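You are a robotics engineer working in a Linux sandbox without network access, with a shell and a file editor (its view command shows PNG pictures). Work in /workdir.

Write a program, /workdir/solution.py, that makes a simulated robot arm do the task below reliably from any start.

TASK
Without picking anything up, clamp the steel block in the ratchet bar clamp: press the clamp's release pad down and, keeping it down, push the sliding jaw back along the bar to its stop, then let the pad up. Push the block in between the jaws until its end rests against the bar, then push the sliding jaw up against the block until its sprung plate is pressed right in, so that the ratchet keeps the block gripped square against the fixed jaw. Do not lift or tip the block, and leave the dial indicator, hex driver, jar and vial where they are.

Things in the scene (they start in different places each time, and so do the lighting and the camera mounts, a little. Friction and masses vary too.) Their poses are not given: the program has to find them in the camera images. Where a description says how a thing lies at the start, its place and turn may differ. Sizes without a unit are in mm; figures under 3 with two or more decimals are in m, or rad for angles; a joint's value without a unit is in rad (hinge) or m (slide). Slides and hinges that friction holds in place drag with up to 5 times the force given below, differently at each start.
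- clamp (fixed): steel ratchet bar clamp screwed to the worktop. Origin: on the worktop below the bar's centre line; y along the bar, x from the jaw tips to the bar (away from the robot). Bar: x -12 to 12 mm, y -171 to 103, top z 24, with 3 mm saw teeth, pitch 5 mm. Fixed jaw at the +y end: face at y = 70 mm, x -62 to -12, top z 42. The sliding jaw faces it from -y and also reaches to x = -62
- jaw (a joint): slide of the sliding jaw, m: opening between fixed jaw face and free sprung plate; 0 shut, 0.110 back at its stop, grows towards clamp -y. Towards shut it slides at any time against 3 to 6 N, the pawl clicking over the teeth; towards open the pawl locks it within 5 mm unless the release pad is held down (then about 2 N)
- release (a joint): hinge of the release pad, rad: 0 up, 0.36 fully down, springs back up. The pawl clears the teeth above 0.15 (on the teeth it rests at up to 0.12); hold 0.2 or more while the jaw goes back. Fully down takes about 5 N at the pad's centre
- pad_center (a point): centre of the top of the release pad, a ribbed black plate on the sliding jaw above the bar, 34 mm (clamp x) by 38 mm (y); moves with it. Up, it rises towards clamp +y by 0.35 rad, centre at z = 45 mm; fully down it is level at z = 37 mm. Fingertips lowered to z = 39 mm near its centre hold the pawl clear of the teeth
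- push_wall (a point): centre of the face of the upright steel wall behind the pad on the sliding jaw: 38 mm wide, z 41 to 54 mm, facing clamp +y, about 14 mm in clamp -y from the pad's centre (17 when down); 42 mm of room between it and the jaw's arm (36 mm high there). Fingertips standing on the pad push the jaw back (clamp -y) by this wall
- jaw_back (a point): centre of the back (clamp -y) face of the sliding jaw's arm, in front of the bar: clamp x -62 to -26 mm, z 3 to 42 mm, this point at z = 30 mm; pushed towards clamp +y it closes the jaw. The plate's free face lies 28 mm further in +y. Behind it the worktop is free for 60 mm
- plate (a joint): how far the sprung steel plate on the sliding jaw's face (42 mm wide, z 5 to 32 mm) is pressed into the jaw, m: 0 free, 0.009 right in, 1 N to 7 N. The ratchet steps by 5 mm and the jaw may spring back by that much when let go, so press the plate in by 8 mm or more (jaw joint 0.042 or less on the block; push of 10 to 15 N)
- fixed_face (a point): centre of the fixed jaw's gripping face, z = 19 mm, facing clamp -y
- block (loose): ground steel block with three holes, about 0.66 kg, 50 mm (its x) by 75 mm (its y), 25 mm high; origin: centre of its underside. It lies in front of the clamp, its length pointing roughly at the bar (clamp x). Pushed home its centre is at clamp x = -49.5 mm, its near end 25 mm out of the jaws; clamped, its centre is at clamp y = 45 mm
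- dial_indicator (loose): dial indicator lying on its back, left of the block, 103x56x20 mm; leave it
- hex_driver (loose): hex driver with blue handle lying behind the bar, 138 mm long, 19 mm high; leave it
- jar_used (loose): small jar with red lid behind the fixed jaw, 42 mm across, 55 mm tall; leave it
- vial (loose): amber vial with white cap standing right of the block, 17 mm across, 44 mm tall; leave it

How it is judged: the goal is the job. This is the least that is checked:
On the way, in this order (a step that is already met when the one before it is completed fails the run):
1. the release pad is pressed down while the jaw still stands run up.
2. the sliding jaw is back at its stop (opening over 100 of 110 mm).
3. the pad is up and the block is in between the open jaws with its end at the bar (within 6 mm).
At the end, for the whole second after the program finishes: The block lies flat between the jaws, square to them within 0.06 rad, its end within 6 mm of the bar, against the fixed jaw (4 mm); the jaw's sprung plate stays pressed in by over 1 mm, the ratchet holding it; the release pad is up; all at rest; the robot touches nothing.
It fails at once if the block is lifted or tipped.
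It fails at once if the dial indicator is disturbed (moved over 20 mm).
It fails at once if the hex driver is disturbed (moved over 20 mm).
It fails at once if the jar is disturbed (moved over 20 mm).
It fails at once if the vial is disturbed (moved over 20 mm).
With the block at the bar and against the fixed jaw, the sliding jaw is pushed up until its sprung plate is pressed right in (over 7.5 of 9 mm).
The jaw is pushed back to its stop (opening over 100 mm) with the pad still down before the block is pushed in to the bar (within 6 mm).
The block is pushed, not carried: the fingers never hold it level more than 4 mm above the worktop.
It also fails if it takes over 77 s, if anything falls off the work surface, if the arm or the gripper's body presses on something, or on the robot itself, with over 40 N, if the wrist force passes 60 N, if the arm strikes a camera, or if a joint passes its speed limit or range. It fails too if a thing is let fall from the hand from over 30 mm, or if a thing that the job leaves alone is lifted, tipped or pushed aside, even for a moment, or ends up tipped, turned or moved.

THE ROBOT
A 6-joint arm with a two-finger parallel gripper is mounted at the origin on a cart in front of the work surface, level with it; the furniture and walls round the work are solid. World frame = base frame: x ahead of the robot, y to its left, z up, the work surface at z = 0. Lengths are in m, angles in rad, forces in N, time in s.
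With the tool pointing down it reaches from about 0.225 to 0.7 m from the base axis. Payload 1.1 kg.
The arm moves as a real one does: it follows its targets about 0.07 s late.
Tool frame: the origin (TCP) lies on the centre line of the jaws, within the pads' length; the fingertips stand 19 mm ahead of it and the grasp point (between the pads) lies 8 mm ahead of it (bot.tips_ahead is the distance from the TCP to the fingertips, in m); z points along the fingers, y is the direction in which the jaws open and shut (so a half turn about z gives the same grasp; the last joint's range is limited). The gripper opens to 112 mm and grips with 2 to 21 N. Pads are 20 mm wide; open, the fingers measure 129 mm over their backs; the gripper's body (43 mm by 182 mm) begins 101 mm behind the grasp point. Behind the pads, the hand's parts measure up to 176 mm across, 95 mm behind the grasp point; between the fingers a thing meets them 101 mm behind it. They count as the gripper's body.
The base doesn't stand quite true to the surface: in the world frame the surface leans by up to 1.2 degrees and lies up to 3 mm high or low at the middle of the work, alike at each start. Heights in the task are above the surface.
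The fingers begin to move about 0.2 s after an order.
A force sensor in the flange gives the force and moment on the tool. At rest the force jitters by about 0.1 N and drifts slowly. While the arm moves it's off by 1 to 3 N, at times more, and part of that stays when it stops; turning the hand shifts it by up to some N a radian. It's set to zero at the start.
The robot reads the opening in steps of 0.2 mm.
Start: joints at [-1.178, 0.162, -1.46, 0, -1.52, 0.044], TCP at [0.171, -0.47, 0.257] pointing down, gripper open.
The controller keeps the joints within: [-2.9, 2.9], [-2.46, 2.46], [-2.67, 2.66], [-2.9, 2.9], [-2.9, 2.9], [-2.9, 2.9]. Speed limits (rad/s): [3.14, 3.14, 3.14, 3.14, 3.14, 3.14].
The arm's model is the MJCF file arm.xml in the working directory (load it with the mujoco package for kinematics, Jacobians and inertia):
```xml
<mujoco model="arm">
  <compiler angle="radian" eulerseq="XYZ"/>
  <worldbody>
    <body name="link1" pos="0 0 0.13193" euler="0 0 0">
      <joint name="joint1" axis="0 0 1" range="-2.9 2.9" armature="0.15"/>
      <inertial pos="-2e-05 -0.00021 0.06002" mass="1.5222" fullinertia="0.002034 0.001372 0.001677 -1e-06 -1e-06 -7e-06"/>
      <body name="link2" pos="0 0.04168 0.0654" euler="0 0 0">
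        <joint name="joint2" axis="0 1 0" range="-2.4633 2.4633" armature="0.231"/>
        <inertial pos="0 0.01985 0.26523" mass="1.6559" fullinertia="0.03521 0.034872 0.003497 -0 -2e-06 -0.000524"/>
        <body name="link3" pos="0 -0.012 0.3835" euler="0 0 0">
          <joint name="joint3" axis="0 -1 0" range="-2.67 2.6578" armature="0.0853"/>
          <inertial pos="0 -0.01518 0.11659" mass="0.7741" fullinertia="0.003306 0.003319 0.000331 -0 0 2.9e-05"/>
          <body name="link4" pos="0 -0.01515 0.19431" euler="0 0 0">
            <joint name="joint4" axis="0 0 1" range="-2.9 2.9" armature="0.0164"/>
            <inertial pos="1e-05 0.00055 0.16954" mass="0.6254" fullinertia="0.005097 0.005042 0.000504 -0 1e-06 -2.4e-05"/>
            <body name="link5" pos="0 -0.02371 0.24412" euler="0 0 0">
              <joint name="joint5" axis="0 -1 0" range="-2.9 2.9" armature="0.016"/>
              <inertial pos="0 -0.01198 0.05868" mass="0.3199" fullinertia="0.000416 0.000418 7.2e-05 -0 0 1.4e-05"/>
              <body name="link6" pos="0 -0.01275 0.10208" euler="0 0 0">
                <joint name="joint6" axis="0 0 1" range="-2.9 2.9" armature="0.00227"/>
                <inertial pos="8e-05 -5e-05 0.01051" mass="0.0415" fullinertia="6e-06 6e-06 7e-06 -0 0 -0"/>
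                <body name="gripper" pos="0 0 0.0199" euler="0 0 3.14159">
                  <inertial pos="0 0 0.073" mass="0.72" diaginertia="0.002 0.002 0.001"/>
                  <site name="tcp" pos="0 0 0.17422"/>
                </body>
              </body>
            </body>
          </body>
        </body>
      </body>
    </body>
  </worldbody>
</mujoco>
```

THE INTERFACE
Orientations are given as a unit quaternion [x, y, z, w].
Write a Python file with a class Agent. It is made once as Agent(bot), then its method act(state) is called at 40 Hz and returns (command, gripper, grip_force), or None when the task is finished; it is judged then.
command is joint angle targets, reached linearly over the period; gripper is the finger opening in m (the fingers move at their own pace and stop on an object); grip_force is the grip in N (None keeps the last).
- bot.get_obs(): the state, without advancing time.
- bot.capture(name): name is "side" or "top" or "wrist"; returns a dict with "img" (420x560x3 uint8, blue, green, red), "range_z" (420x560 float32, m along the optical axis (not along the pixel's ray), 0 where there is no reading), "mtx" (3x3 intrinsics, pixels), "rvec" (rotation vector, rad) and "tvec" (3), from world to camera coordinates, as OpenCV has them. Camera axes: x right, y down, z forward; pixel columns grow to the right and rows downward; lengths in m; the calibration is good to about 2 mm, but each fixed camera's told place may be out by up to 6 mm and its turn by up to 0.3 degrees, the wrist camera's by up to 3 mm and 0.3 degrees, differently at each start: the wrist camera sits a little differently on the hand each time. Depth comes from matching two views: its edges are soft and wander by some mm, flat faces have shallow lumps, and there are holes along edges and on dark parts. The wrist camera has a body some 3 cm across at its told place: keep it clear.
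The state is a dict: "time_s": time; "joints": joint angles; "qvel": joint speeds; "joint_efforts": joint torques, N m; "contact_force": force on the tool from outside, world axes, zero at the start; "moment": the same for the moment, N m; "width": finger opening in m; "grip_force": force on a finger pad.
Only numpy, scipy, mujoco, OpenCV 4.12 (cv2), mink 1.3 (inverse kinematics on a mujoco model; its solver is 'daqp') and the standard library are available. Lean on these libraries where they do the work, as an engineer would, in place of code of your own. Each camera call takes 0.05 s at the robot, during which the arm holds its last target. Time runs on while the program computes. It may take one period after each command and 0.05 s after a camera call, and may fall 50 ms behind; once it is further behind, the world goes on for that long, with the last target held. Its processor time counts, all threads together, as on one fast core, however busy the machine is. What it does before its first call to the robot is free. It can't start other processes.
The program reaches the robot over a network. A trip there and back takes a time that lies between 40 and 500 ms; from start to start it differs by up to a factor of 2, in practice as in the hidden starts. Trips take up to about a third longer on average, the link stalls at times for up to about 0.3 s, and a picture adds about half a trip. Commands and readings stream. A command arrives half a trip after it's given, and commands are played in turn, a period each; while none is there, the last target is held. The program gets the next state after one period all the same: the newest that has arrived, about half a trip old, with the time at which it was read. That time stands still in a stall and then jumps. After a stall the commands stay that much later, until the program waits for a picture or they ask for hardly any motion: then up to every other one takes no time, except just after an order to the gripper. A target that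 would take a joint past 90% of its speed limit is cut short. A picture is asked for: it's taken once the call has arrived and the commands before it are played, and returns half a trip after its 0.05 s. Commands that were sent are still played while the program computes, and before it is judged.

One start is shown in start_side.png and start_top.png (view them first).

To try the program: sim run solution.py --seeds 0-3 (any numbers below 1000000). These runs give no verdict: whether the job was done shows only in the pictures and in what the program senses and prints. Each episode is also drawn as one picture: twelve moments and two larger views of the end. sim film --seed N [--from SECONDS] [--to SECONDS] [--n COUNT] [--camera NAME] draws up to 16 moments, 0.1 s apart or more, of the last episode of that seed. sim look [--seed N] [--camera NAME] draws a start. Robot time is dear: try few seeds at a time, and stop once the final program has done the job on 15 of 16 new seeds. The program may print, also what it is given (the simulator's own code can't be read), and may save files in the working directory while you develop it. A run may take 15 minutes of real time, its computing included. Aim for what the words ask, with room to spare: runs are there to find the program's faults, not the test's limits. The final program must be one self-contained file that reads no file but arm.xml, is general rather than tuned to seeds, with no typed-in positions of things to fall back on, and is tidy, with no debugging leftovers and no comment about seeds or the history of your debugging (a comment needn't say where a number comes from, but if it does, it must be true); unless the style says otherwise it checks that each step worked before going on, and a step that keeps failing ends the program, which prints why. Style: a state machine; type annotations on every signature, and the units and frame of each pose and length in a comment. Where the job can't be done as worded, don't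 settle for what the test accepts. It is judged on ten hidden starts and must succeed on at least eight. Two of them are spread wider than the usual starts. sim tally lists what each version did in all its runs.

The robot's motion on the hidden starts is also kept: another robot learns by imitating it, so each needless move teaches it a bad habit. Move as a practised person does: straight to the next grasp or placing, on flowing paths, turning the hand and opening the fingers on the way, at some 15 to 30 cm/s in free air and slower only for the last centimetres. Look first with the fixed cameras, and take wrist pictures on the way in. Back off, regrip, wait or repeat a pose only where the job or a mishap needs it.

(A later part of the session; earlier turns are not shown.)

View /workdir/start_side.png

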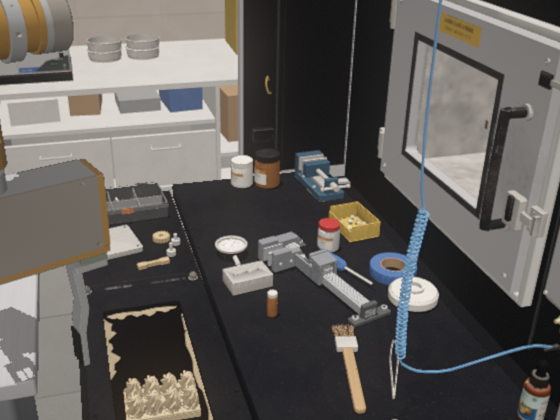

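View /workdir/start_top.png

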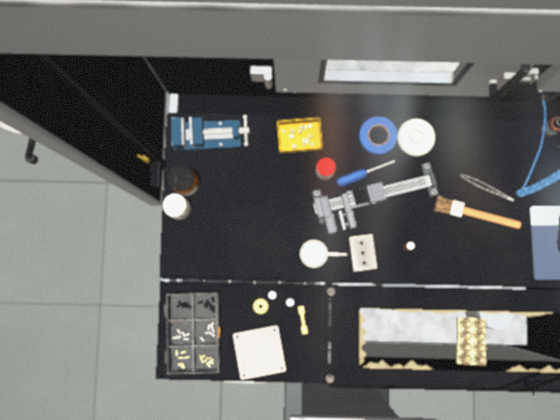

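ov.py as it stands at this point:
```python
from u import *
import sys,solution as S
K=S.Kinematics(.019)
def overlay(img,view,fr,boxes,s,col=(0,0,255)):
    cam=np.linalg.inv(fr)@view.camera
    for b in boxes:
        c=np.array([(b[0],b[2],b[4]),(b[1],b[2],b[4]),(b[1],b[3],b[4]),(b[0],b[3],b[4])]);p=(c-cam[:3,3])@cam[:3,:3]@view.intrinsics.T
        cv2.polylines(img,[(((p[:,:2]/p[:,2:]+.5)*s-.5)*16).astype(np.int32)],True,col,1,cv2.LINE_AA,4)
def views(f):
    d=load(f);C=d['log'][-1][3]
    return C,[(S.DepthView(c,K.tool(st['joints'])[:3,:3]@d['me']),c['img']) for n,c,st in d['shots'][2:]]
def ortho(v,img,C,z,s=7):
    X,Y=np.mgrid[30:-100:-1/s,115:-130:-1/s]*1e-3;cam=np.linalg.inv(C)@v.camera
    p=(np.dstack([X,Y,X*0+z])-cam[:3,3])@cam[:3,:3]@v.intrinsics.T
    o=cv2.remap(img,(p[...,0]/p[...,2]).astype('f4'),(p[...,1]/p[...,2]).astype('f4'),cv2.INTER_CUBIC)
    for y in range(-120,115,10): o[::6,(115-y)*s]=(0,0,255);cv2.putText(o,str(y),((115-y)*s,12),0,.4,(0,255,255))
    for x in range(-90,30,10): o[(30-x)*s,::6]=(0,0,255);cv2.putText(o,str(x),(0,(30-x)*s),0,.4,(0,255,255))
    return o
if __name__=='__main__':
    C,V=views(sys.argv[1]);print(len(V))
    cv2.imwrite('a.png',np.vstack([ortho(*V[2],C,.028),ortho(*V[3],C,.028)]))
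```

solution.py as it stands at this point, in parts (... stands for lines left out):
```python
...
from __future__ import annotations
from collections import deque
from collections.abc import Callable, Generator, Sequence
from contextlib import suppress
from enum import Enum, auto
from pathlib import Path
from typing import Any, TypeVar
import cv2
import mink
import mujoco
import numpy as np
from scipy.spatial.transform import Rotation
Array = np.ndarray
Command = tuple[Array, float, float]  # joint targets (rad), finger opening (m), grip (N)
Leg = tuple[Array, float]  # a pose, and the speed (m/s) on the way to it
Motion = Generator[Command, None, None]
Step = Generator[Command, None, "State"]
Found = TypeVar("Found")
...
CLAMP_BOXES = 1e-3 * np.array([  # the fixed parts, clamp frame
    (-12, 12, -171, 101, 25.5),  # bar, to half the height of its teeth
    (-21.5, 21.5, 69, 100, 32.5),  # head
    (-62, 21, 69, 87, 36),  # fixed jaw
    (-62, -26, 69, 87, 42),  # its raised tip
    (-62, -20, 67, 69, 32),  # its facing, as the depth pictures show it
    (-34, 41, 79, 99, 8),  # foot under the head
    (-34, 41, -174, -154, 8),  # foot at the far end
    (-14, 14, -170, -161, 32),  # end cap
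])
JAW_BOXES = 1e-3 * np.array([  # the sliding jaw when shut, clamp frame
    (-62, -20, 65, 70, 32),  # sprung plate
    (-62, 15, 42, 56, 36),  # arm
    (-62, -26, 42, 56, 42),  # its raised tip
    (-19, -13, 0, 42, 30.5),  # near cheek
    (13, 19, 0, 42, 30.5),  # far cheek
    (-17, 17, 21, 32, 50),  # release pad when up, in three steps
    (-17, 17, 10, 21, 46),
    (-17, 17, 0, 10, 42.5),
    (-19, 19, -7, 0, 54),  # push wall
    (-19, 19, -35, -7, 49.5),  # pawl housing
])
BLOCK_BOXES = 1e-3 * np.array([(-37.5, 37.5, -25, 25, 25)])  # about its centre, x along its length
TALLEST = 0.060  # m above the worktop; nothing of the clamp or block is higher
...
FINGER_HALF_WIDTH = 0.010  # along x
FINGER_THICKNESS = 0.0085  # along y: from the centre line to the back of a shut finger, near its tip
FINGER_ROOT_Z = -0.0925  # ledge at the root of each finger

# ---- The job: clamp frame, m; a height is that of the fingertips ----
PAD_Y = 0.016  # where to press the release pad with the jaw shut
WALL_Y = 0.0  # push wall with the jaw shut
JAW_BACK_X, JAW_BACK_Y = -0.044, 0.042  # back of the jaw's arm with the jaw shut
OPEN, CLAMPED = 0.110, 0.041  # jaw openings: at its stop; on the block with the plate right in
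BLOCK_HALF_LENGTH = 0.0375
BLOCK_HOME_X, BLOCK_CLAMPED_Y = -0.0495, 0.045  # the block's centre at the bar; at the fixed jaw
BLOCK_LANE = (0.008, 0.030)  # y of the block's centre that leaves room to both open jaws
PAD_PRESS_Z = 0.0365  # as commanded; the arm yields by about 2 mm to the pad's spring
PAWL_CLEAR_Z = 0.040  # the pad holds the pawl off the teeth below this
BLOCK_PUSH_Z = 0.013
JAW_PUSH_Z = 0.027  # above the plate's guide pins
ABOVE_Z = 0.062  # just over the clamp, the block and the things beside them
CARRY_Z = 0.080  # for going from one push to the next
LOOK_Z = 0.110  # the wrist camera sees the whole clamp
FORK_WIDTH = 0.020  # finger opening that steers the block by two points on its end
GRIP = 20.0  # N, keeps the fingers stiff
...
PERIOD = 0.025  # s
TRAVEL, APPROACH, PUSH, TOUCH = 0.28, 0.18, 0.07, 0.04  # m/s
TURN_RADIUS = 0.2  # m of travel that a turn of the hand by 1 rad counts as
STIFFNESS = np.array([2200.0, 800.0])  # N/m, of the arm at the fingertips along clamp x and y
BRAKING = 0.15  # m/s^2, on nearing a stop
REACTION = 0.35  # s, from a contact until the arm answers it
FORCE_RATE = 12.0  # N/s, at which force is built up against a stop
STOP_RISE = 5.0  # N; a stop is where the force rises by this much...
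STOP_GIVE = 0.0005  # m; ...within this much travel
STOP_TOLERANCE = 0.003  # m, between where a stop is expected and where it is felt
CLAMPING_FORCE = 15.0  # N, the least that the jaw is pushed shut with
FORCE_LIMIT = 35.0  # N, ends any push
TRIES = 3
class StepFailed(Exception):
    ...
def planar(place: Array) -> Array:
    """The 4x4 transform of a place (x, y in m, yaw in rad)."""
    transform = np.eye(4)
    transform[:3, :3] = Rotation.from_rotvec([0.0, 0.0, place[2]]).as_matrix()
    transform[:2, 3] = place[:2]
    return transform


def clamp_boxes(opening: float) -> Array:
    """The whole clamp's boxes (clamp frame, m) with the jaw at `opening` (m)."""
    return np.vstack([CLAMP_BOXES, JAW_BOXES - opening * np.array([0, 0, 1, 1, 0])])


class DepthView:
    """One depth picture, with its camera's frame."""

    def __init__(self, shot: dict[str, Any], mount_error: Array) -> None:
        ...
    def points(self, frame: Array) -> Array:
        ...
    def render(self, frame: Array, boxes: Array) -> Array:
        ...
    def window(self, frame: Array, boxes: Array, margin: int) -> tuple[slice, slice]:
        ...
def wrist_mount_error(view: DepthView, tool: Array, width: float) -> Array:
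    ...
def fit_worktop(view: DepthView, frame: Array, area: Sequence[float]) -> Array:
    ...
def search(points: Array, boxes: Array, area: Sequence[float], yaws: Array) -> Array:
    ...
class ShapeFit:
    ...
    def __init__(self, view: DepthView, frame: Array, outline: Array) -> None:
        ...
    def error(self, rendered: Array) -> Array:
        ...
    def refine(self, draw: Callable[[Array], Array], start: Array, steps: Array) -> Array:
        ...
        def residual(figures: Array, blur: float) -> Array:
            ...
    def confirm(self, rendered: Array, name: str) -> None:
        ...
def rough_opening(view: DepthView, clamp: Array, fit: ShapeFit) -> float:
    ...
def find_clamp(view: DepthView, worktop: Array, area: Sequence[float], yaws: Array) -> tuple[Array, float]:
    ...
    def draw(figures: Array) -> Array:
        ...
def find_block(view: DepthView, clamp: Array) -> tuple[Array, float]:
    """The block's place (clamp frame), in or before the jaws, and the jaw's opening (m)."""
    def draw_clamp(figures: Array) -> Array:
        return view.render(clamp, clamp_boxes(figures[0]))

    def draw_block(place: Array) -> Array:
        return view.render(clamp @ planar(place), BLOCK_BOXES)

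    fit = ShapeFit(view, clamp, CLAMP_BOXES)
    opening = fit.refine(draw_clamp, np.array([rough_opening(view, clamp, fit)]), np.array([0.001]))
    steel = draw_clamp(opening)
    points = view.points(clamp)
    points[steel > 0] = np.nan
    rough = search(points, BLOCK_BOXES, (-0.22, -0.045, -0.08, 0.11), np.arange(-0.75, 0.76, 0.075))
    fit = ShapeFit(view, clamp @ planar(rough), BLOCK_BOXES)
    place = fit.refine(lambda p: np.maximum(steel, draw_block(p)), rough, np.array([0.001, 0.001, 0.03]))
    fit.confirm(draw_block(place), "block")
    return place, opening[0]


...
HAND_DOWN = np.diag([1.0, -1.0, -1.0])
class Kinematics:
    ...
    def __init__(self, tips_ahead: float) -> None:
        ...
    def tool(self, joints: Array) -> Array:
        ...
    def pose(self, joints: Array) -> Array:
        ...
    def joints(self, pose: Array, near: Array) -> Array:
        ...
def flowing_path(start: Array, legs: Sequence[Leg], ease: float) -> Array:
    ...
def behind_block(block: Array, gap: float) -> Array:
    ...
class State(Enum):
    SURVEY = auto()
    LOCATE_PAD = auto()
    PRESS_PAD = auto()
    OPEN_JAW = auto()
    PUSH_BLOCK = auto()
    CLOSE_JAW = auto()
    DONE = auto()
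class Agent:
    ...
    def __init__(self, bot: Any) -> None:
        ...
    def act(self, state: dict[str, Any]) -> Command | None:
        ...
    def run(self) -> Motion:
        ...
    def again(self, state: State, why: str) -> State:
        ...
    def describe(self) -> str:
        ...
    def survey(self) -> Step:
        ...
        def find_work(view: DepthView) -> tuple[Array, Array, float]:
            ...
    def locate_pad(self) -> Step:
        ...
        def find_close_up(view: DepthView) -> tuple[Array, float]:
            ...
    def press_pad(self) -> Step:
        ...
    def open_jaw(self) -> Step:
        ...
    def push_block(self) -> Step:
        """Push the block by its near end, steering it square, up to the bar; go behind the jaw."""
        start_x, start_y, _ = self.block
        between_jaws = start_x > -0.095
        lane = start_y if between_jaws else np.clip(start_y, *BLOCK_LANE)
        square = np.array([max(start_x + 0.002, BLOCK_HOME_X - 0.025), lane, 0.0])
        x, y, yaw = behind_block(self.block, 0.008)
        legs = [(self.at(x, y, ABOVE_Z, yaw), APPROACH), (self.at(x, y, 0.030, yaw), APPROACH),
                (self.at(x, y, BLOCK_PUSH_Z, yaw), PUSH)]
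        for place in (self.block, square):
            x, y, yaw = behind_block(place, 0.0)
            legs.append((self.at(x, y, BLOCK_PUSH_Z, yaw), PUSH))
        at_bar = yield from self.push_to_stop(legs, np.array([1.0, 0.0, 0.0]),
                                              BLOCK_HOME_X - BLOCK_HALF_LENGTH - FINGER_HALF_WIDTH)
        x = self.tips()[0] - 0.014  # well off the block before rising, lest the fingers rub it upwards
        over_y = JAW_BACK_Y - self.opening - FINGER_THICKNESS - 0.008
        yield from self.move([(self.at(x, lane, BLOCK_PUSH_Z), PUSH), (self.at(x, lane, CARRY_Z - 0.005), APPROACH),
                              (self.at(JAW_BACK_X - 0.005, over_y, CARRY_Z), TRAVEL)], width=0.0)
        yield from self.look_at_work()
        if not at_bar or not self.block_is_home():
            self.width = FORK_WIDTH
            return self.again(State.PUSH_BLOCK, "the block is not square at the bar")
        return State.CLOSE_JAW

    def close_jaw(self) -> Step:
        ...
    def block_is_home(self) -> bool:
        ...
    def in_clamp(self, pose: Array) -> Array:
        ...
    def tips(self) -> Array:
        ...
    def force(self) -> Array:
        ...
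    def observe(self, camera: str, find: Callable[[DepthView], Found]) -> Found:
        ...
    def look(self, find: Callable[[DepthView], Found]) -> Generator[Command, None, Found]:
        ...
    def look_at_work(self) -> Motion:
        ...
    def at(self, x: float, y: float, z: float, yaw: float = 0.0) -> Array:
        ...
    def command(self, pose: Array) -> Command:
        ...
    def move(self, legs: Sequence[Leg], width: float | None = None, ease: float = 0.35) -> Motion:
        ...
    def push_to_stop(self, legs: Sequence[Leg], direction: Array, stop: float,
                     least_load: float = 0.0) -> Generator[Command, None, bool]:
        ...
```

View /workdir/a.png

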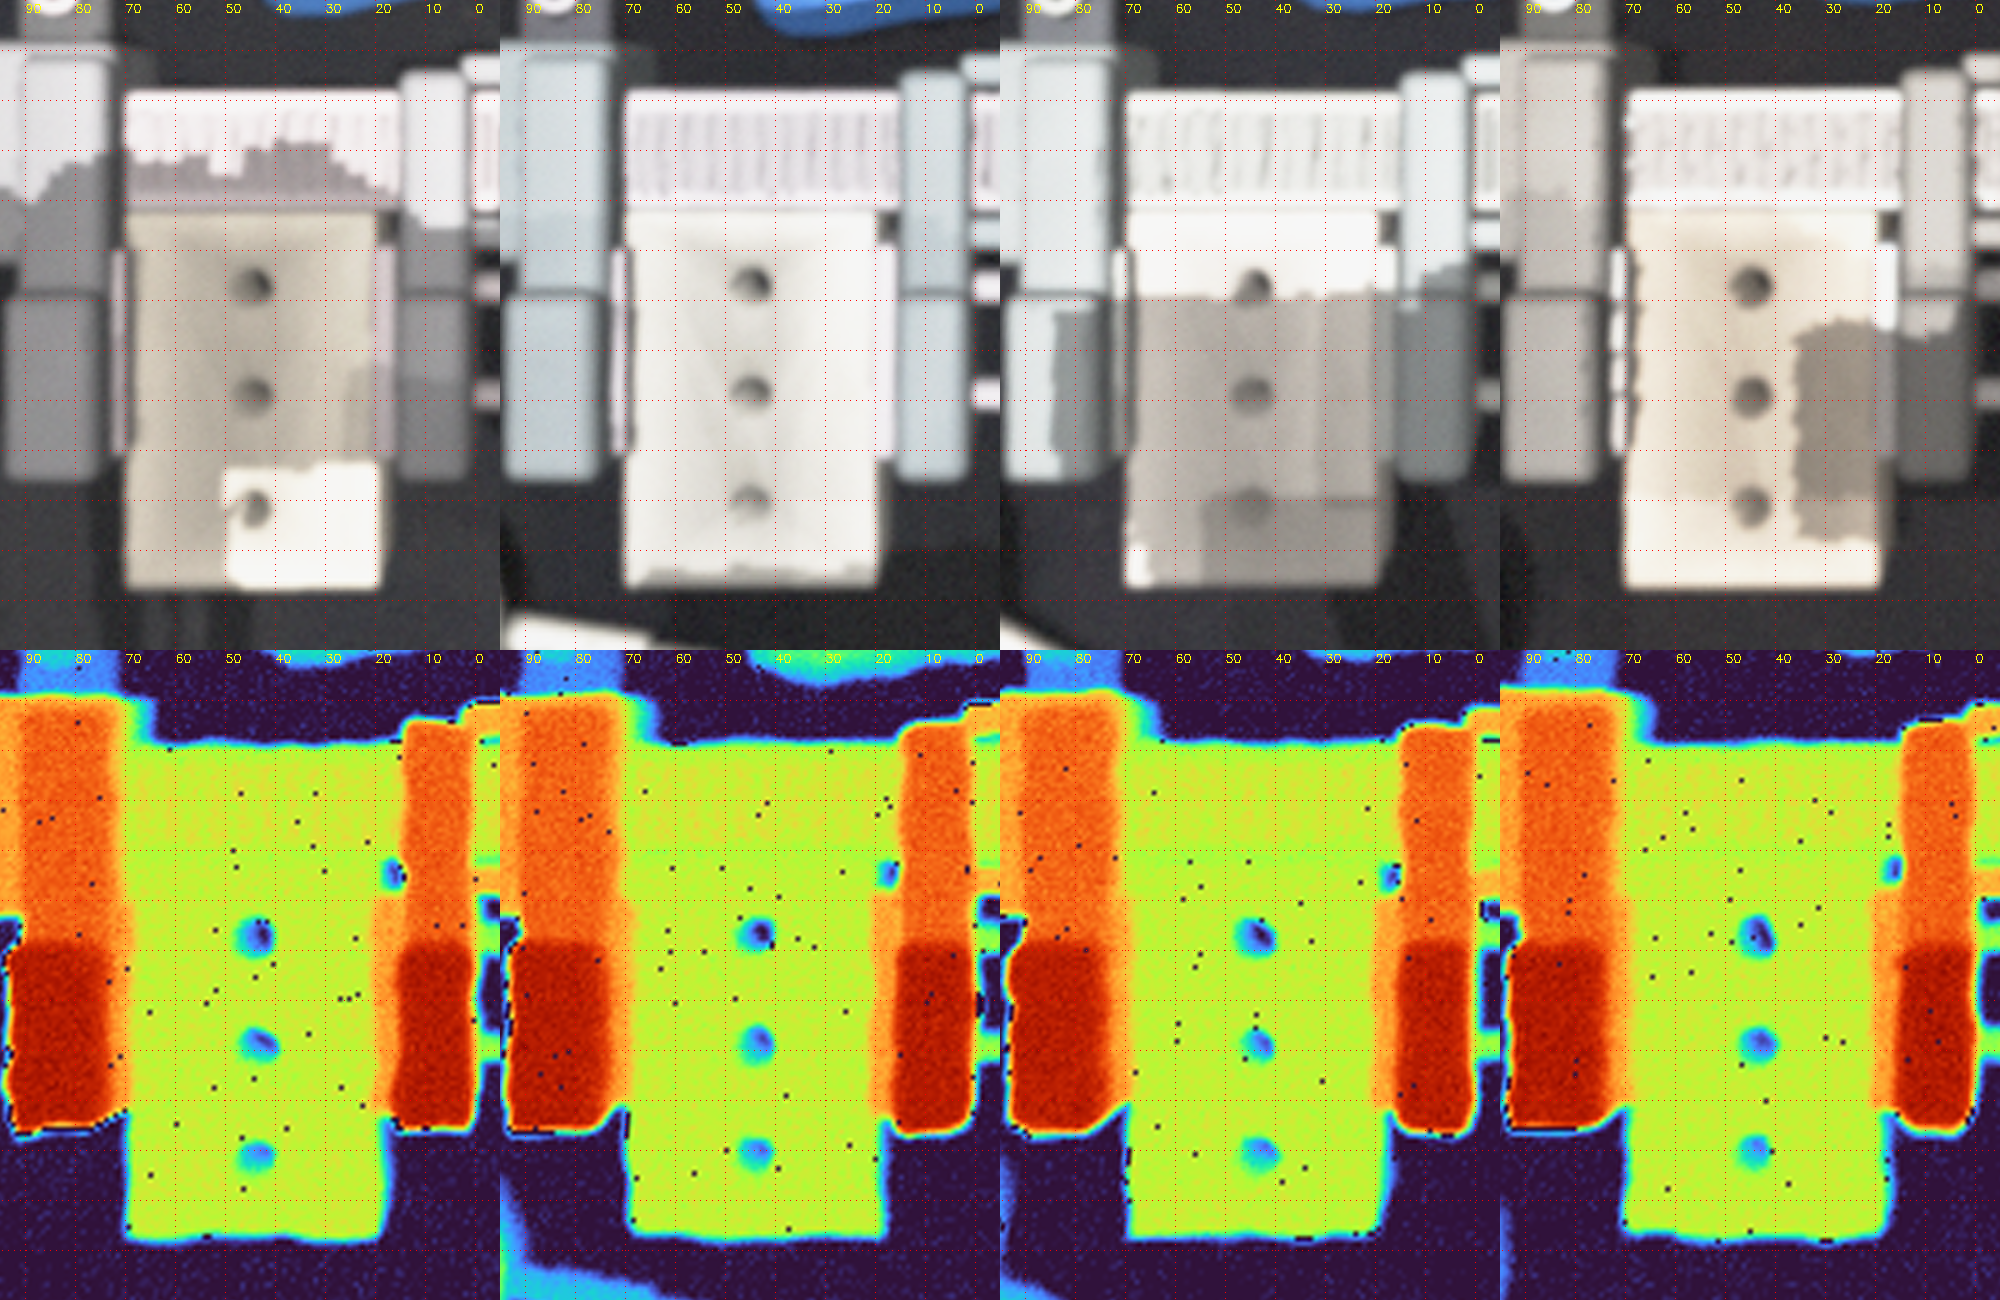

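```bash
cd /workdir; python - <<'E'
s=open('solution.py').read()
s=s.replace('''def clamp_boxes(opening: float) -> Array:
    """The whole clamp's boxes (clamp frame, m) with the jaw at `opening` (m)."""
    return np.vstack([CLAMP_BOXES, JAW_BOXES - opening * np.array([0, 0, 1, 1, 0])])
''','''def clamp_boxes(opening: float, pressed: float = 0.0) -> Array:
    """The whole clamp's boxes (clamp frame, m): jaw at `opening` (m), plate `pressed` in (m)."""
    jaw = JAW_BOXES.copy()
    jaw[:, 2:4] -= opening
    jaw[0, 2:4] -= pressed
    return np.vstack([CLAMP_BOXES, jaw])
''')
s=s.replace('''    steel = draw_clamp(opening)
    points = view.points(clamp)
    points[steel > 0] = np.nan
''','''    points = view.points(clamp)
    points[draw_clamp(opening) > 0] = np.nan
''')
s=s.replace('''    fit = ShapeFit(view, clamp @ planar(rough), BLOCK_BOXES)
''','''    pressed = np.clip(BLOCK_WIDTH - opening[0], 0.0, BLOCK_WIDTH - CLAMPED) if rough[0] > BLOCK_ENTERED_X else 0.0
    steel = view.render(clamp, clamp_boxes(opening[0], pressed))
    fit = ShapeFit(view, clamp @ planar(rough), BLOCK_BOXES)
''')
s=s.replace("BLOCK_HALF_LENGTH = 0.0375\n","BLOCK_HALF_LENGTH, BLOCK_WIDTH = 0.0375, 0.050\nBLOCK_ENTERED_X = -0.090  # with its centre past this, the block is between the jaws\n")
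s=s.replace('''        between_jaws = start_x > -0.095
        lane = start_y if between_jaws else''','''        lane = start_y if start_x > BLOCK_ENTERED_X else''')
s=s.replace("arm yields by about 2 mm to the pad's spring","arm yields a little to the pad's spring")
open('solution.py','w').write(s)
E
cat > v10.py <<'E'
from ov import *
for f in sorted(glob.glob('data/r_*'))[-8:]:
    C,V=views(f);print(S.find_block(V[-1][0],C))
E
python v10.py; cat solution.py; awk 'length>118' solution.py; python -m pyflakes solution.py
```

```text
(array([-0.0497,  0.0446,  0.0137]), np.float64(0.040691040192485275))
(array([-0.05  ,  0.0449,  0.0195]), np.float64(0.040496079918227706))
(array([-0.0488,  0.0442, -0.0046]), np.float64(0.04069668049705975))
(array([-0.0498,  0.0444,  0.0097]), np.float64(0.040752206265693224))
(array([-0.0502,  0.0447,  0.0056]), np.float64(0.04106836902225522))
(array([-0.05  ,  0.0447, -0.0065]), np.float64(0.04060621756325801))
(array([-0.0499,  0.045 ,  0.0097]), np.float64(0.0406393896859906))
(array([-0.0499,  0.0443, -0.0106]), np.float64(0.04122847987527707))
"""Clamp a steel block in a ratchet bar clamp, by pushing only.

Units are m, rad, N and s unless a comment says otherwise. Frames:
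  world  the robot's base frame.
  clamp  origin on the worktop below the bar's centre line; x from the jaw tips
         to the bar, y along the bar towards the fixed jaw, z up from the worktop.
  tool   origin at the TCP; z along the fingers, y the way they open.
A "frame" is a 4x4 matrix that takes points of that frame to the world frame.
A "place" is (x, y, yaw) of a thing lying on the worktop, in a stated frame.
"""
from __future__ import annotations

from collections import deque
from collections.abc import Callable, Generator, Sequence
from contextlib import suppress
from enum import Enum, auto
from pathlib import Path
from typing import Any, TypeVar

import cv2
import mink
import mujoco
import numpy as np
from scipy.spatial.transform import Rotation

Array = np.ndarray
Command = tuple[Array, float, float]  # joint targets (rad), finger opening (m), grip (N)
Leg = tuple[Array, float]  # a pose, and the speed (m/s) on the way to it
Motion = Generator[Command, None, None]
Step = Generator[Command, None, "State"]
Found = TypeVar("Found")

# ---- Shapes: boxes standing on the worktop, rows of (x0, x1, y0, y1, top), m ----
CLAMP_BOXES = 1e-3 * np.array([  # the fixed parts, clamp frame
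    (-12, 12, -171, 101, 25.5),  # bar, to half the height of its teeth
    (-21.5, 21.5, 69, 100, 32.5),  # head
    (-62, 21, 69, 87, 36),  # fixed jaw
    (-62, -26, 69, 87, 42),  # its raised tip
    (-62, -20, 67, 69, 32),  # its facing, as the depth pictures show it
    (-34, 41, 79, 99, 8),  # foot under the head
    (-34, 41, -174, -154, 8),  # foot at the far end
    (-14, 14, -170, -161, 32),  # end cap
])
JAW_BOXES = 1e-3 * np.array([  # the sliding jaw when shut, clamp frame
    (-62, -20, 65, 70, 32),  # sprung plate
    (-62, 15, 42, 56, 36),  # arm
    (-62, -26, 42, 56, 42),  # its raised tip
    (-19, -13, 0, 42, 30.5),  # near cheek
    (13, 19, 0, 42, 30.5),  # far cheek
    (-17, 17, 21, 32, 50),  # release pad when up, in three steps
    (-17, 17, 10, 21, 46),
    (-17, 17, 0, 10, 42.5),
    (-19, 19, -7, 0, 54),  # push wall
    (-19, 19, -35, -7, 49.5),  # pawl housing
])
BLOCK_BOXES = 1e-3 * np.array([(-37.5, 37.5, -25, 25, 25)])  # about its centre, x along its length
TALLEST = 0.060  # m above the worktop; nothing of the clamp or block is higher

# ---- Hand, tool frame, m ----
FINGER_HALF_WIDTH = 0.010  # along x
FINGER_THICKNESS = 0.0085  # along y: from the centre line to the back of a shut finger, near its tip
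FINGER_ROOT_Z = -0.0925  # ledge at the root of each finger

# ---- The job: clamp frame, m; a height is that of the fingertips ----
PAD_Y = 0.016  # where to press the release pad with the jaw shut
WALL_Y = 0.0  # push wall with the jaw shut
JAW_BACK_X, JAW_BACK_Y = -0.044, 0.042  # back of the jaw's arm with the jaw shut
OPEN, CLAMPED = 0.110, 0.041  # jaw openings: at its stop; on the block with the plate right in
BLOCK_HALF_LENGTH, BLOCK_WIDTH = 0.0375, 0.050
BLOCK_ENTERED_X = -0.090  # with its centre past this, the block is between the jaws
BLOCK_HOME_X, BLOCK_CLAMPED_Y = -0.0495, 0.045  # the block's centre at the bar; at the fixed jaw
BLOCK_LANE = (0.008, 0.030)  # y of the block's centre that leaves room to both open jaws
PAD_PRESS_Z = 0.0365  # as commanded; the arm yields a little to the pad's spring
PAWL_CLEAR_Z = 0.040  # the pad holds the pawl off the teeth below this
BLOCK_PUSH_Z = 0.013
JAW_PUSH_Z = 0.027  # above the plate's guide pins
ABOVE_Z = 0.062  # just over the clamp, the block and the things beside them
CARRY_Z = 0.080  # for going from one push to the next
LOOK_Z = 0.110  # the wrist camera sees the whole clamp
FORK_WIDTH = 0.020  # finger opening that steers the block by two points on its end
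GRIP = 20.0  # N, keeps the fingers stiff

# ---- Motion ----
PERIOD = 0.025  # s
TRAVEL, APPROACH, PUSH, TOUCH = 0.28, 0.18, 0.07, 0.04  # m/s
TURN_RADIUS = 0.2  # m of travel that a turn of the hand by 1 rad counts as
STIFFNESS = np.array([2200.0, 800.0])  # N/m, of the arm at the fingertips along clamp x and y
BRAKING = 0.15  # m/s^2, on nearing a stop
REACTION = 0.35  # s, from a contact until the arm answers it
FORCE_RATE = 12.0  # N/s, at which force is built up against a stop
STOP_RISE = 5.0  # N; a stop is where the force rises by this much...
STOP_GIVE = 0.0005  # m; ...within this much travel
STOP_TOLERANCE = 0.003  # m, between where a stop is expected and where it is felt
CLAMPING_FORCE = 15.0  # N, the least that the jaw is pushed shut with
FORCE_LIMIT = 35.0  # N, ends any push
TRIES = 3


class StepFailed(Exception):
    """The job cannot go on; the message says why."""


# =============================== Perception ===============================

def planar(place: Array) -> Array:
    """The 4x4 transform of a place (x, y in m, yaw in rad)."""
    transform = np.eye(4)
    transform[:3, :3] = Rotation.from_rotvec([0.0, 0.0, place[2]]).as_matrix()
    transform[:2, 3] = place[:2]
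    return transform


def clamp_boxes(opening: float, pressed: float = 0.0) -> Array:
    """The whole clamp's boxes (clamp frame, m): jaw at `opening` (m), plate `pressed` in (m)."""
    jaw = JAW_BOXES.copy()
    jaw[:, 2:4] -= opening
    jaw[0, 2:4] -= pressed
    return np.vstack([CLAMP_BOXES, jaw])


class DepthView:
    """One depth picture, with its camera's frame."""

    def __init__(self, shot: dict[str, Any], mount_error: Array) -> None:
        """`mount_error` (world, m) is the camera's told place less its true place."""
        to_world = cv2.Rodrigues(np.asarray(shot["rvec"], float))[0].T
        self.camera = np.eye(4)
        self.camera[:3, :3] = to_world
        self.camera[:3, 3] = -to_world @ np.ravel(shot["tvec"]) - mount_error
        self.intrinsics = np.asarray(shot["mtx"], float)
        self.depth = shot["range_z"]  # m along the optical axis
        rows, cols = np.indices(self.depth.shape)
        pixels = np.dstack([cols, rows, np.ones_like(rows)])
        self.rays = (pixels @ np.linalg.inv(self.intrinsics).T).astype(np.float32)  # camera frame, z = 1

    def points(self, frame: Array) -> Array:
        """The point seen by each pixel (m, in `frame`); NaN where there is no reading."""
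        camera = (np.linalg.inv(frame) @ self.camera).astype(np.float32)
        depth = np.where(self.depth > 0, self.depth, np.nan)
        return (self.rays * depth[..., None]) @ camera[:3, :3].T + camera[:3, 3]

    def render(self, frame: Array, boxes: Array) -> Array:
        """The height (m) that each pixel would see of `boxes`, given in `frame`."""
        camera = np.linalg.inv(frame) @ self.camera
        eye, turn = camera[:3, 3].astype(np.float32), camera[:3, :3].astype(np.float32)
        heights = np.zeros(self.depth.shape, np.float32)
        for box in boxes.astype(np.float32):
            window = self.window(frame, box[None], 1)
            rays = self.rays[window] @ turn.T
            # A ray runs down through the box while its height is within both slabs' spans.
            upper, lower = box[4], 0.0
            for axis in (0, 1):
                with np.errstate(divide="ignore", invalid="ignore"):
                    slope = rays[..., 2] / rays[..., axis]
                    a, b = (eye[2] + (side - eye[axis]) * slope for side in box[2 * axis:2 * axis + 2])
                upper, lower = np.minimum(upper, np.maximum(a, b)), np.maximum(lower, np.minimum(a, b))
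            heights[window] = np.maximum(heights[window], np.where(upper > lower, upper, 0.0))
        return heights

    def window(self, frame: Array, boxes: Array, margin: int) -> tuple[slice, slice]:
        """The rows and columns that hold `boxes`, given in `frame`, with `margin` pixels to spare."""
        camera = np.linalg.inv(frame) @ self.camera
        corners = np.array([(x, y, z) for b in boxes for x in b[:2] for y in b[2:4] for z in (0.0, b[4])])
        seen = (corners - camera[:3, 3]) @ camera[:3, :3] @ self.intrinsics.T
        pixels = seen[:, :2] / seen[:, 2:]
        low = np.maximum(pixels.min(axis=0).astype(int) - margin, 0)
        high = np.maximum(pixels.max(axis=0).astype(int) + margin + 1, 0)
        return slice(low[1], high[1]), slice(low[0], high[0])


def wrist_mount_error(view: DepthView, tool: Array, width: float) -> Array:
    """The wrist camera's told place less its true one (tool frame, m).

    It is read off the open fingers (`width`, m), whose faces have known places in `tool`.
    """
    x, y, z = view.points(tool).reshape(-1, 3).T
    shank = (z > -0.070) & (z < -0.020) & (np.abs(y) < width / 2 + 0.02)
    counts, edges = np.histogram(x[shank], np.arange(0.004, 0.016, 0.0005))
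    front = np.median(x[shank & (np.abs(x - edges[counts.argmax()] - 0.00025) < 0.001)])
    inner = shank & (x < front - 0.003) & (x > front - 0.016)
    middle = (np.median(y[inner & (y > 0)]) + np.median(y[inner & (y < 0)])) / 2
    ledge = ((np.abs(z - FINGER_ROOT_Z) < 0.007) & (np.abs(x - front - 0.003) < 0.002)
             & (np.abs(np.abs(y - middle) - width / 2 - 0.006) < 0.002))
    error = np.array([front - FINGER_HALF_WIDTH, middle, np.median(z[ledge]) - FINGER_ROOT_Z])
    if not np.all(np.abs(error) < 0.005):
        raise StepFailed("the wrist camera does not show the fingers where they should be")
    return error


def fit_worktop(view: DepthView, frame: Array, area: Sequence[float]) -> Array:
    """`frame`, laid flat on the main plane seen within `area` (x0, x1, y0, y1; m, in `frame`)."""
    x, y, z = view.points(frame)[::3, ::3].reshape(-1, 3).T
    inside = (x > area[0]) & (x < area[1]) & (y > area[2]) & (y < area[3]) & (np.abs(z) < 0.03)
    if inside.sum() < 300:
        raise StepFailed("the worktop is not in view")
    design, z = np.column_stack([x, y, np.ones_like(x)])[inside], z[inside]
    plane = np.array([0.0, 0.0, np.median(z)])
    for band in (0.008, 0.006, 0.004, 0.003, 0.003):  # m
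        near = np.abs(design @ plane - z) < band
        plane = np.linalg.lstsq(design[near], z[near], rcond=None)[0]
    lean = np.eye(4)
    lean[:3, :3] = Rotation.from_rotvec([plane[1], -plane[0], 0.0]).as_matrix()
    lean[2, 3] = plane[2]
    return frame @ lean


def search(points: Array, boxes: Array, area: Sequence[float], yaws: Array) -> Array:
    """The rough place at which `boxes` best match an image of `points` (m, z up from the worktop).

    Their origin is sought within `area` (x0, x1, y0, y1; m), turned by one of `yaws` (rad).
    """
    cell, rim = 0.003, 3  # grid step (m); cells of bare worktop expected round the thing
    reach = rim + int(np.hypot(np.abs(boxes[:, :2]).max(), np.abs(boxes[:, 2:4]).max()) / cell)
    corner = np.array([area[0], area[2]])
    grid = np.rint((np.array([area[1], area[3]]) - corner) / cell).astype(int) + 2 * reach + 1
    heights = points[..., 2]
    on_edge = np.hypot(*np.gradient(heights)) > 0.005  # smeared between a thing and what is behind it
    points = points[(heights < TALLEST) & ~on_edge]
    cells = np.rint((points[:, :2] - corner) / cell).astype(int) + reach
    inside = np.all((cells >= 0) & (cells < grid), axis=1)
    index = np.ravel_multi_index(cells[inside].T, grid)
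    total = np.bincount(index, np.clip(points[inside, 2], 0.0, boxes[:, 4].max()), grid.prod())
    count = np.bincount(index, minlength=grid.prod())
    height_map = (total / np.maximum(count, 1)).reshape(grid).astype(np.float32)

    u, v = np.mgrid[-reach:reach + 1, -reach:reach + 1] * cell
    best_gain, best = -np.inf, np.zeros(3)
    for yaw in yaws:
        x, y = u * np.cos(yaw) + v * np.sin(yaw), v * np.cos(yaw) - u * np.sin(yaw)
        shape = np.max([top * ((x > x0) & (x < x1) & (y > y0) & (y < y1))
                        for x0, x1, y0, y1, top in boxes], axis=0).astype(np.float32)
        with_rim = cv2.dilate(np.sign(shape), np.ones((2 * rim + 1, 2 * rim + 1)))
        # Less the squared difference between map and shape, over the shape and its rim.
        gain = (2 * cv2.matchTemplate(height_map, shape, cv2.TM_CCORR)
                - cv2.matchTemplate(height_map ** 2, with_rim, cv2.TM_CCORR) - (shape ** 2).sum())
        if gain.max() > best_gain:
            spot = corner + cell * np.array(np.unravel_index(gain.argmax(), gain.shape))
            best_gain, best = gain.max(), np.append(spot, yaw)
    return best


class ShapeFit:
    """Compares the heights seen in part of a picture with rendered ones."""

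    def __init__(self, view: DepthView, frame: Array, outline: Array) -> None:
        """Uses the pixels round the boxes `outline`, which stand on the worktop in `frame`."""
        self.window = view.window(frame, outline, 12)
        heights = view.points(frame)[self.window][..., 2]
        if min(heights.shape) < 10:
            raise StepFailed("the work is out of the camera's view")
        hidden = cv2.dilate((heights > TALLEST).astype(np.uint8), np.ones((7, 7))) > 0
        self.valid = np.isfinite(heights) & ~hidden
        self.heights = np.where(self.valid, np.maximum(heights, 0.0), 0.0)

    def error(self, rendered: Array) -> Array:
        """Rendered less seen height (m) for each pixel, 0 where nothing is seen."""
        return (cv2.GaussianBlur(rendered[self.window], (0, 0), 1.0) - self.heights) * self.valid

    def refine(self, draw: Callable[[Array], Array], start: Array, steps: Array) -> Array:
        """The figures for which `draw` renders what is seen, by robust Gauss-Newton from `start`.

        `steps` are the differences used for the slopes; each moves an edge by about a pixel.
        """
        def residual(figures: Array, blur: float) -> Array:
            return cv2.GaussianBlur(self.error(draw(figures)), (0, 0), blur).ravel()

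        figures = np.array(start, float)
        for blur, settled in ((3.0, 1.0), (1.0, 0.3)):  # pixels and steps, coarse then fine
            for _ in range(6):
                error = residual(figures, blur)
                slopes = np.column_stack([residual(figures + step, blur) - residual(figures - step, blur)
                                          for step in np.diag(steps)]) / 2
                weighted = slopes.T / (1 + (error / 0.008) ** 2)
                move = np.linalg.solve(weighted @ slopes + 1e-6 * np.eye(len(steps)), -weighted @ error)
                figures += steps * np.clip(move, -5, 5)
                if np.abs(move).max() < settled:
                    break
< truncated lines 286-367 >
...turn), pose[:3] - self.tips_ahead * turn[:, 2]))
        self.solving.update(near)
        for _ in range(3):
            velocity = mink.solve_ik(self.solving, [self.task], PERIOD, "daqp", damping=1e-6)
            self.solving.integrate_inplace(velocity, PERIOD)
        if np.linalg.norm(self.task.compute_error(self.solving)[:3]) > 0.002:
            raise StepFailed("the work is out of the arm's reach")
        return self.solving.q


def flowing_path(start: Array, legs: Sequence[Leg], ease: float) -> Array:
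    """One pose a period along `legs`; starts, corners and the stop are rounded over `ease` s."""
    corners = np.array([start] + [pose for pose, _ in legs])
    lengths = np.linalg.norm(np.diff(corners, axis=0) * np.repeat([1.0, TURN_RADIUS], 3), axis=1)
    times = np.append(0.0, np.cumsum(lengths / [speed for _, speed in legs]))
    kernel = np.hanning(round(ease / PERIOD) + 2)[1:-1]
    ticks = PERIOD * np.arange(2 - len(kernel), np.ceil(times[-1] / PERIOD) + len(kernel))
    return np.column_stack([np.convolve(np.interp(ticks, times, axis), kernel / kernel.sum(), "valid")
                            for axis in corners.T])


# ================================ The job ================================

def behind_block(block: Array, gap: float) -> Array:
    """The hand's place `gap` (m) short of the near end of a block at `block`; clamp frame."""
    back = BLOCK_HALF_LENGTH + FINGER_HALF_WIDTH + gap
    return block - back * np.array([np.cos(block[2]), np.sin(block[2]), 0.0])


class State(Enum):
    SURVEY = auto()
    LOCATE_PAD = auto()
    PRESS_PAD = auto()
    OPEN_JAW = auto()
    PUSH_BLOCK = auto()
    CLOSE_JAW = auto()
    DONE = auto()


class Agent:
    """State machine: each state does one step, checks it and names the next state."""

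    def __init__(self, bot: Any) -> None:
        self.bot = bot
        self.arm = Kinematics(bot.tips_ahead)
        self.reading: dict[str, Any] = {}  # the robot's newest state
        self.joints = np.zeros(6)  # last commanded, rad
        self.pose = np.zeros(6)  # last commanded
        self.width = 0.0  # commanded finger opening, m
        self.free_force = np.zeros(3)  # what the sensor reads with nothing touched; world, N
        self.mount_error = np.zeros(3)  # of the wrist camera; tool frame, m
        self.clamp = np.eye(4)  # the clamp frame
        self.opening = 0.0  # of the jaw as last seen, m
        self.block = np.zeros(3)  # the block's place as last seen, clamp frame
        self.setback = ""  # why a step last had to be done again
        self.commands = self.run()

    def act(self, state: dict[str, Any]) -> Command | None:
        self.reading = state
        return next(self.commands, None)

    def run(self) -> Motion:
        steps = {State.SURVEY: self.survey, State.LOCATE_PAD: self.locate_pad,
                 State.PRESS_PAD: self.press_pad, State.OPEN_JAW: self.open_jaw,
                 State.PUSH_BLOCK: self.push_block, State.CLOSE_JAW: self.close_jaw}
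        tries = dict.fromkeys(steps, 0)
        state = State.SURVEY
        try:
            while state is not State.DONE:
                tries[state] += 1
                if tries[state] > TRIES:
                    raise StepFailed(f"after {TRIES} tries, {self.setback}")
                state = yield from steps[state]()
            print(f"Done: {self.describe()}")
        except StepFailed as reason:
            print(f"Stopped in {state.name}: {reason}")

    def again(self, state: State, why: str) -> State:
        """Report a failed check and go back to `state`."""
        self.setback = f"{why} ({self.describe()})"
        print(f"Back to {state.name}: {self.setback}")
        return state

    def describe(self) -> str:
        x, y, yaw = self.block
        return (f"jaw opening {1e3 * self.opening:.1f} mm, block at clamp "
                f"x {1e3 * x:.1f} mm, y {1e3 * y:.1f} mm, turned {yaw:.3f} rad")

    # ---- States; all places and lengths in them are in the clamp frame, m, unless marked ----

    def survey(self) -> Step:
        """Find the work with the top camera, and check the wrist camera against the open fingers."""
        def find_work(view: DepthView) -> tuple[Array, Array, float]:
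            area = (0.42, 0.74, -0.30, 0.40)  # world, m: the worktop within the arm's reach
            clamp, _ = find_clamp(view, fit_worktop(view, np.eye(4), area), area, np.arange(-0.8, 0.81, 0.05))
            return clamp, *find_block(view, clamp)

        self.joints = np.array(self.reading["joints"])
        self.pose, self.width = self.arm.pose(self.joints), self.reading["width"]
        self.clamp, self.block, self.opening = self.observe("top", find_work)
        tool = self.arm.tool(self.joints)
        self.mount_error = self.observe("wrist", lambda view: wrist_mount_error(view, tool, self.width))
        yield self.command(self.pose)
        return State.LOCATE_PAD

    def locate_pad(self) -> Step:
        """Go above the pad, shutting the fingers, and measure the clamp from there."""
        def find_close_up(view: DepthView) -> tuple[Array, float]:
            worktop = fit_worktop(view, self.clamp, (-0.14, 0.10, -0.20, 0.15))
            return find_clamp(view, worktop, (-0.03, 0.03, -0.03, 0.03), np.arange(-0.06, 0.07, 0.03))

        yield from self.move([(self.at(-0.015, PAD_Y - self.opening, LOOK_Z), TRAVEL)], width=0.0, ease=0.6)
        self.clamp, self.opening = yield from self.look(find_close_up)
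        return State.PRESS_PAD

    def press_pad(self) -> Step:
        """Press the release pad down with the shut fingertips."""
        y = PAD_Y - self.opening
        yield from self.move([(self.at(0.0, y, 0.058), APPROACH), (self.at(0.0, y, PAD_PRESS_Z), TOUCH)], ease=0.3)
        for _ in range(round(1.5 / PERIOD)):
            if self.tips()[2] < PAWL_CLEAR_Z and self.force()[2] > 1.5:
                return State.OPEN_JAW
            yield self.command(self.pose)
        yield from self.move([(self.at(0.0, y, CARRY_Z), APPROACH)])
        return self.again(State.LOCATE_PAD, "the pad was not felt to go down")

    def open_jaw(self) -> Step:
        """Standing on the pad, push the jaw back to its stop; let the pad up and go to the block."""
        on_wall_y = WALL_Y - self.opening + FINGER_THICKNESS
        at_stop = yield from self.push_to_stop([(self.at(0.0, on_wall_y, PAD_PRESS_Z), TOUCH)],
                                               np.array([0.0, -1.0, 0.0]), OPEN - WALL_Y - FINGER_THICKNESS)
        y = self.tips()[1] + 0.003
        over_x, over_y, yaw = behind_block(self.block, 0.004)
        yield from self.move([(self.at(0.0, y, PAD_PRESS_Z), PUSH), (self.at(0.0, y, CARRY_Z), APPROACH),
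                              (self.at(over_x, over_y, CARRY_Z, yaw), TRAVEL)], width=FORK_WIDTH)
        yield from self.look_at_work()
        if not at_stop or self.opening < OPEN - 0.007:
            return self.again(State.LOCATE_PAD, "the jaw is not back at its stop")
        return State.PUSH_BLOCK

    def push_block(self) -> Step:
        """Push the block by its near end, steering it square, up to the bar; go behind the jaw."""
        start_x, start_y, _ = self.block
        lane = start_y if start_x > BLOCK_ENTERED_X else np.clip(start_y, *BLOCK_LANE)
        square = np.array([max(start_x + 0.002, BLOCK_HOME_X - 0.025), lane, 0.0])
        x, y, yaw = behind_block(self.block, 0.008)
        legs = [(self.at(x, y, ABOVE_Z, yaw), APPROACH), (self.at(x, y, 0.030, yaw), APPROACH),
                (self.at(x, y, BLOCK_PUSH_Z, yaw), PUSH)]
        for place in (self.block, square):
            x, y, yaw = behind_block(place, 0.0)
            legs.append((self.at(x, y, BLOCK_PUSH_Z, yaw), PUSH))
        at_bar = yield from self.push_to_stop(legs, np.array([1.0, 0.0, 0.0]),
                                              BLOCK_HOME_X - BLOCK_HALF_LENGTH - FINGER_HALF_WIDTH)
        x = self.tips()[0] - 0.014  # well off the block before rising, lest the fingers rub it upwards
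        over_y = JAW_BACK_Y - self.opening - FINGER_THICKNESS - 0.008
        yield from self.move([(self.at(x, lane, BLOCK_PUSH_Z), PUSH), (self.at(x, lane, CARRY_Z - 0.005), APPROACH),
                              (self.at(JAW_BACK_X - 0.005, over_y, CARRY_Z), TRAVEL)], width=0.0)
        yield from self.look_at_work()
        if not at_bar or not self.block_is_home():
            self.width = FORK_WIDTH
            return self.again(State.PUSH_BLOCK, "the block is not square at the bar")
        return State.CLOSE_JAW

    def close_jaw(self) -> Step:
        """Push the jaw up from behind until its plate is right in; let go and inspect the result."""
        touch_y = JAW_BACK_Y - self.opening - FINGER_THICKNESS
        legs = [(self.at(JAW_BACK_X, touch_y - 0.008, ABOVE_Z), APPROACH),
                (self.at(JAW_BACK_X, touch_y - 0.008, 0.046), APPROACH),
                (self.at(JAW_BACK_X, touch_y - 0.008, JAW_PUSH_Z), PUSH),
                (self.at(JAW_BACK_X, touch_y, JAW_PUSH_Z), TOUCH)]
        plate_in = yield from self.push_to_stop(legs, np.array([0.0, 1.0, 0.0]),
                                                JAW_BACK_Y - CLAMPED - FINGER_THICKNESS, CLAMPING_FORCE)
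        y = self.tips()[1]
        yield from self.move([(self.at(JAW_BACK_X, y, JAW_PUSH_Z), APPROACH),
                              (self.at(JAW_BACK_X, y - 0.014, JAW_PUSH_Z), PUSH),  # the jaw may follow by a tooth
                              (self.at(JAW_BACK_X - 0.02, y - 0.024, LOOK_Z), APPROACH)])
        yield from self.look_at_work()
        if not self.block_is_home():
            return self.again(State.LOCATE_PAD, "the block has left the bar or is askew")
        if not plate_in or self.opening > CLAMPED + 0.0075 or self.block[1] < BLOCK_CLAMPED_Y - 0.0035:
            return self.again(State.CLOSE_JAW, "the block is not gripped with the plate right in")
        return State.DONE

    # ---- Sensing ----

    def block_is_home(self) -> bool:
        """Whether the block was last seen square, with its end at the bar."""
        return self.block[0] > BLOCK_HOME_X - 0.003 and abs(self.block[2]) < 0.05

    def in_clamp(self, pose: Array) -> Array:
        """The fingertips' point of `pose` (clamp frame, m)."""
        return (pose[:3] - self.clamp[:3, 3]) @ self.clamp[:3, :3]

    def tips(self) -> Array:
        """Where the fingertips are read to be (clamp frame, m)."""
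        return self.in_clamp(self.arm.pose(self.reading["joints"]))

    def force(self) -> Array:
        """The force of contact on the fingers (clamp frame, N)."""
        return (self.reading["contact_force"] - self.free_force) @ self.clamp[:3, :3]

    def observe(self, camera: str, find: Callable[[DepthView], Found]) -> Found:
        """What `find` makes of a picture from `camera`; a picture that fails is taken again."""
        shift = self.arm.tool(self.joints)[:3, :3] @ self.mount_error if camera == "wrist" else np.zeros(3)
        for _ in range(TRIES - 1):
            with suppress(StepFailed):
                return find(DepthView(self.bot.capture(camera), shift))
        return find(DepthView(self.bot.capture(camera), shift))

    def look(self, find: Callable[[DepthView], Found]) -> Generator[Command, None, Found]:
        """Apply `find` to a wrist picture from where the hand has come to, and re-zero the force."""
        for _ in range(2):
            yield self.command(self.pose)
        found = self.observe("wrist", find)
        self.reading = self.bot.get_obs()
        self.free_force = np.array(self.reading["contact_force"])
        return found

    def look_at_work(self) -> Motion:
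        """Measure the block's place and the jaw's opening."""
        self.block, self.opening = yield from self.look(lambda view: find_block(view, self.clamp))

    # ---- Moving ----

    def at(self, x: float, y: float, z: float, yaw: float = 0.0) -> Array:
        """The pose with the fingertips at x, y, z (m), turned by `yaw` (rad); clamp frame."""
        frame = self.clamp @ planar(np.array([x, y, yaw]))
        return np.append(frame[:3, 3] + z * frame[:3, 2], Rotation.from_matrix(frame[:3, :3]).as_rotvec())

    def command(self, pose: Array) -> Command:
        self.pose, self.joints = pose, self.arm.joints(pose, self.joints)
        return self.joints, self.width, GRIP

    def move(self, legs: Sequence[Leg], width: float | None = None, ease: float = 0.35) -> Motion:
        """Follow `legs`; the fingers go to `width` (m) on the way, once they are above the work."""
        for pose in flowing_path(self.pose, legs, ease):
            if width is not None and self.in_clamp(pose)[2] > ABOVE_Z:
                self.width = width
            yield self.command(pose)

    def push_to_stop(self, legs: Sequence[Leg], direction: Array, stop: float,
                     least_load: float = 0.0) -> Generator[Command, None, bool]:
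        """Follow `legs`, then push on along `direction` (clamp frame) until a hard stop is felt.

        The stop is loaded with `least_load` (N) or more. Returns whether it was felt where
        expected: with the fingertips at `stop` (m along `direction`). The arm is springy, so the
        command runs ahead of the fingertips by force over stiffness; the pace is set from that,
        as the readings come too late to brake by.
        """
        stiffness = STIFFNESS @ np.abs(direction[:2])
        run_on = stop - self.in_clamp(legs[-1][0]) @ direction + 1.5 * FORCE_LIMIT / stiffness
        end = legs[-1][0] + np.append(run_on * self.clamp[:3, :3] @ direction, np.zeros(3))
        path = flowing_path(self.pose, [*legs, (end, PUSH)], 0.3)
        creep, height = FORCE_RATE / stiffness, self.in_clamp(end)[2]
        loads: deque[float] = deque([0.0] * 4, maxlen=4)
        trail: list[tuple[float, float]] = []  # fingertips' travel (m) and load (N) so far
        tick, pace = 0.0, 1.0
        while tick < len(path) - 1:
            loads.append(-self.force() @ direction)
            travel, load = self.tips() @ direction, float(np.mean(loads))
            trail.append((travel, load))
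            drag = max((old for where, old in trail if where < travel - STOP_GIVE), default=load)
            stopped = travel > stop - STOP_TOLERANCE and load > max(drag + STOP_RISE, least_load)
            if stopped or np.linalg.norm(self.force()) > FORCE_LIMIT:
                return abs(travel - stop) < STOP_TOLERANCE
            to_go = min(stop - self.in_clamp(self.pose) @ direction + load / stiffness, stop - travel) - 0.002
            speed = min(np.sqrt(2 * BRAKING * max(to_go, 0.0)), (FORCE_LIMIT - load) / stiffness / REACTION)
            if self.in_clamp(self.pose)[2] < height + 0.002:  # the way down keeps its own pace
                pace += 0.4 * (np.clip(speed, creep, PUSH) / PUSH - pace)
            before, share = int(tick), tick % 1
            yield self.command(path[before] + share * (path[before + 1] - path[before]))
            tick += pace
        return False
```

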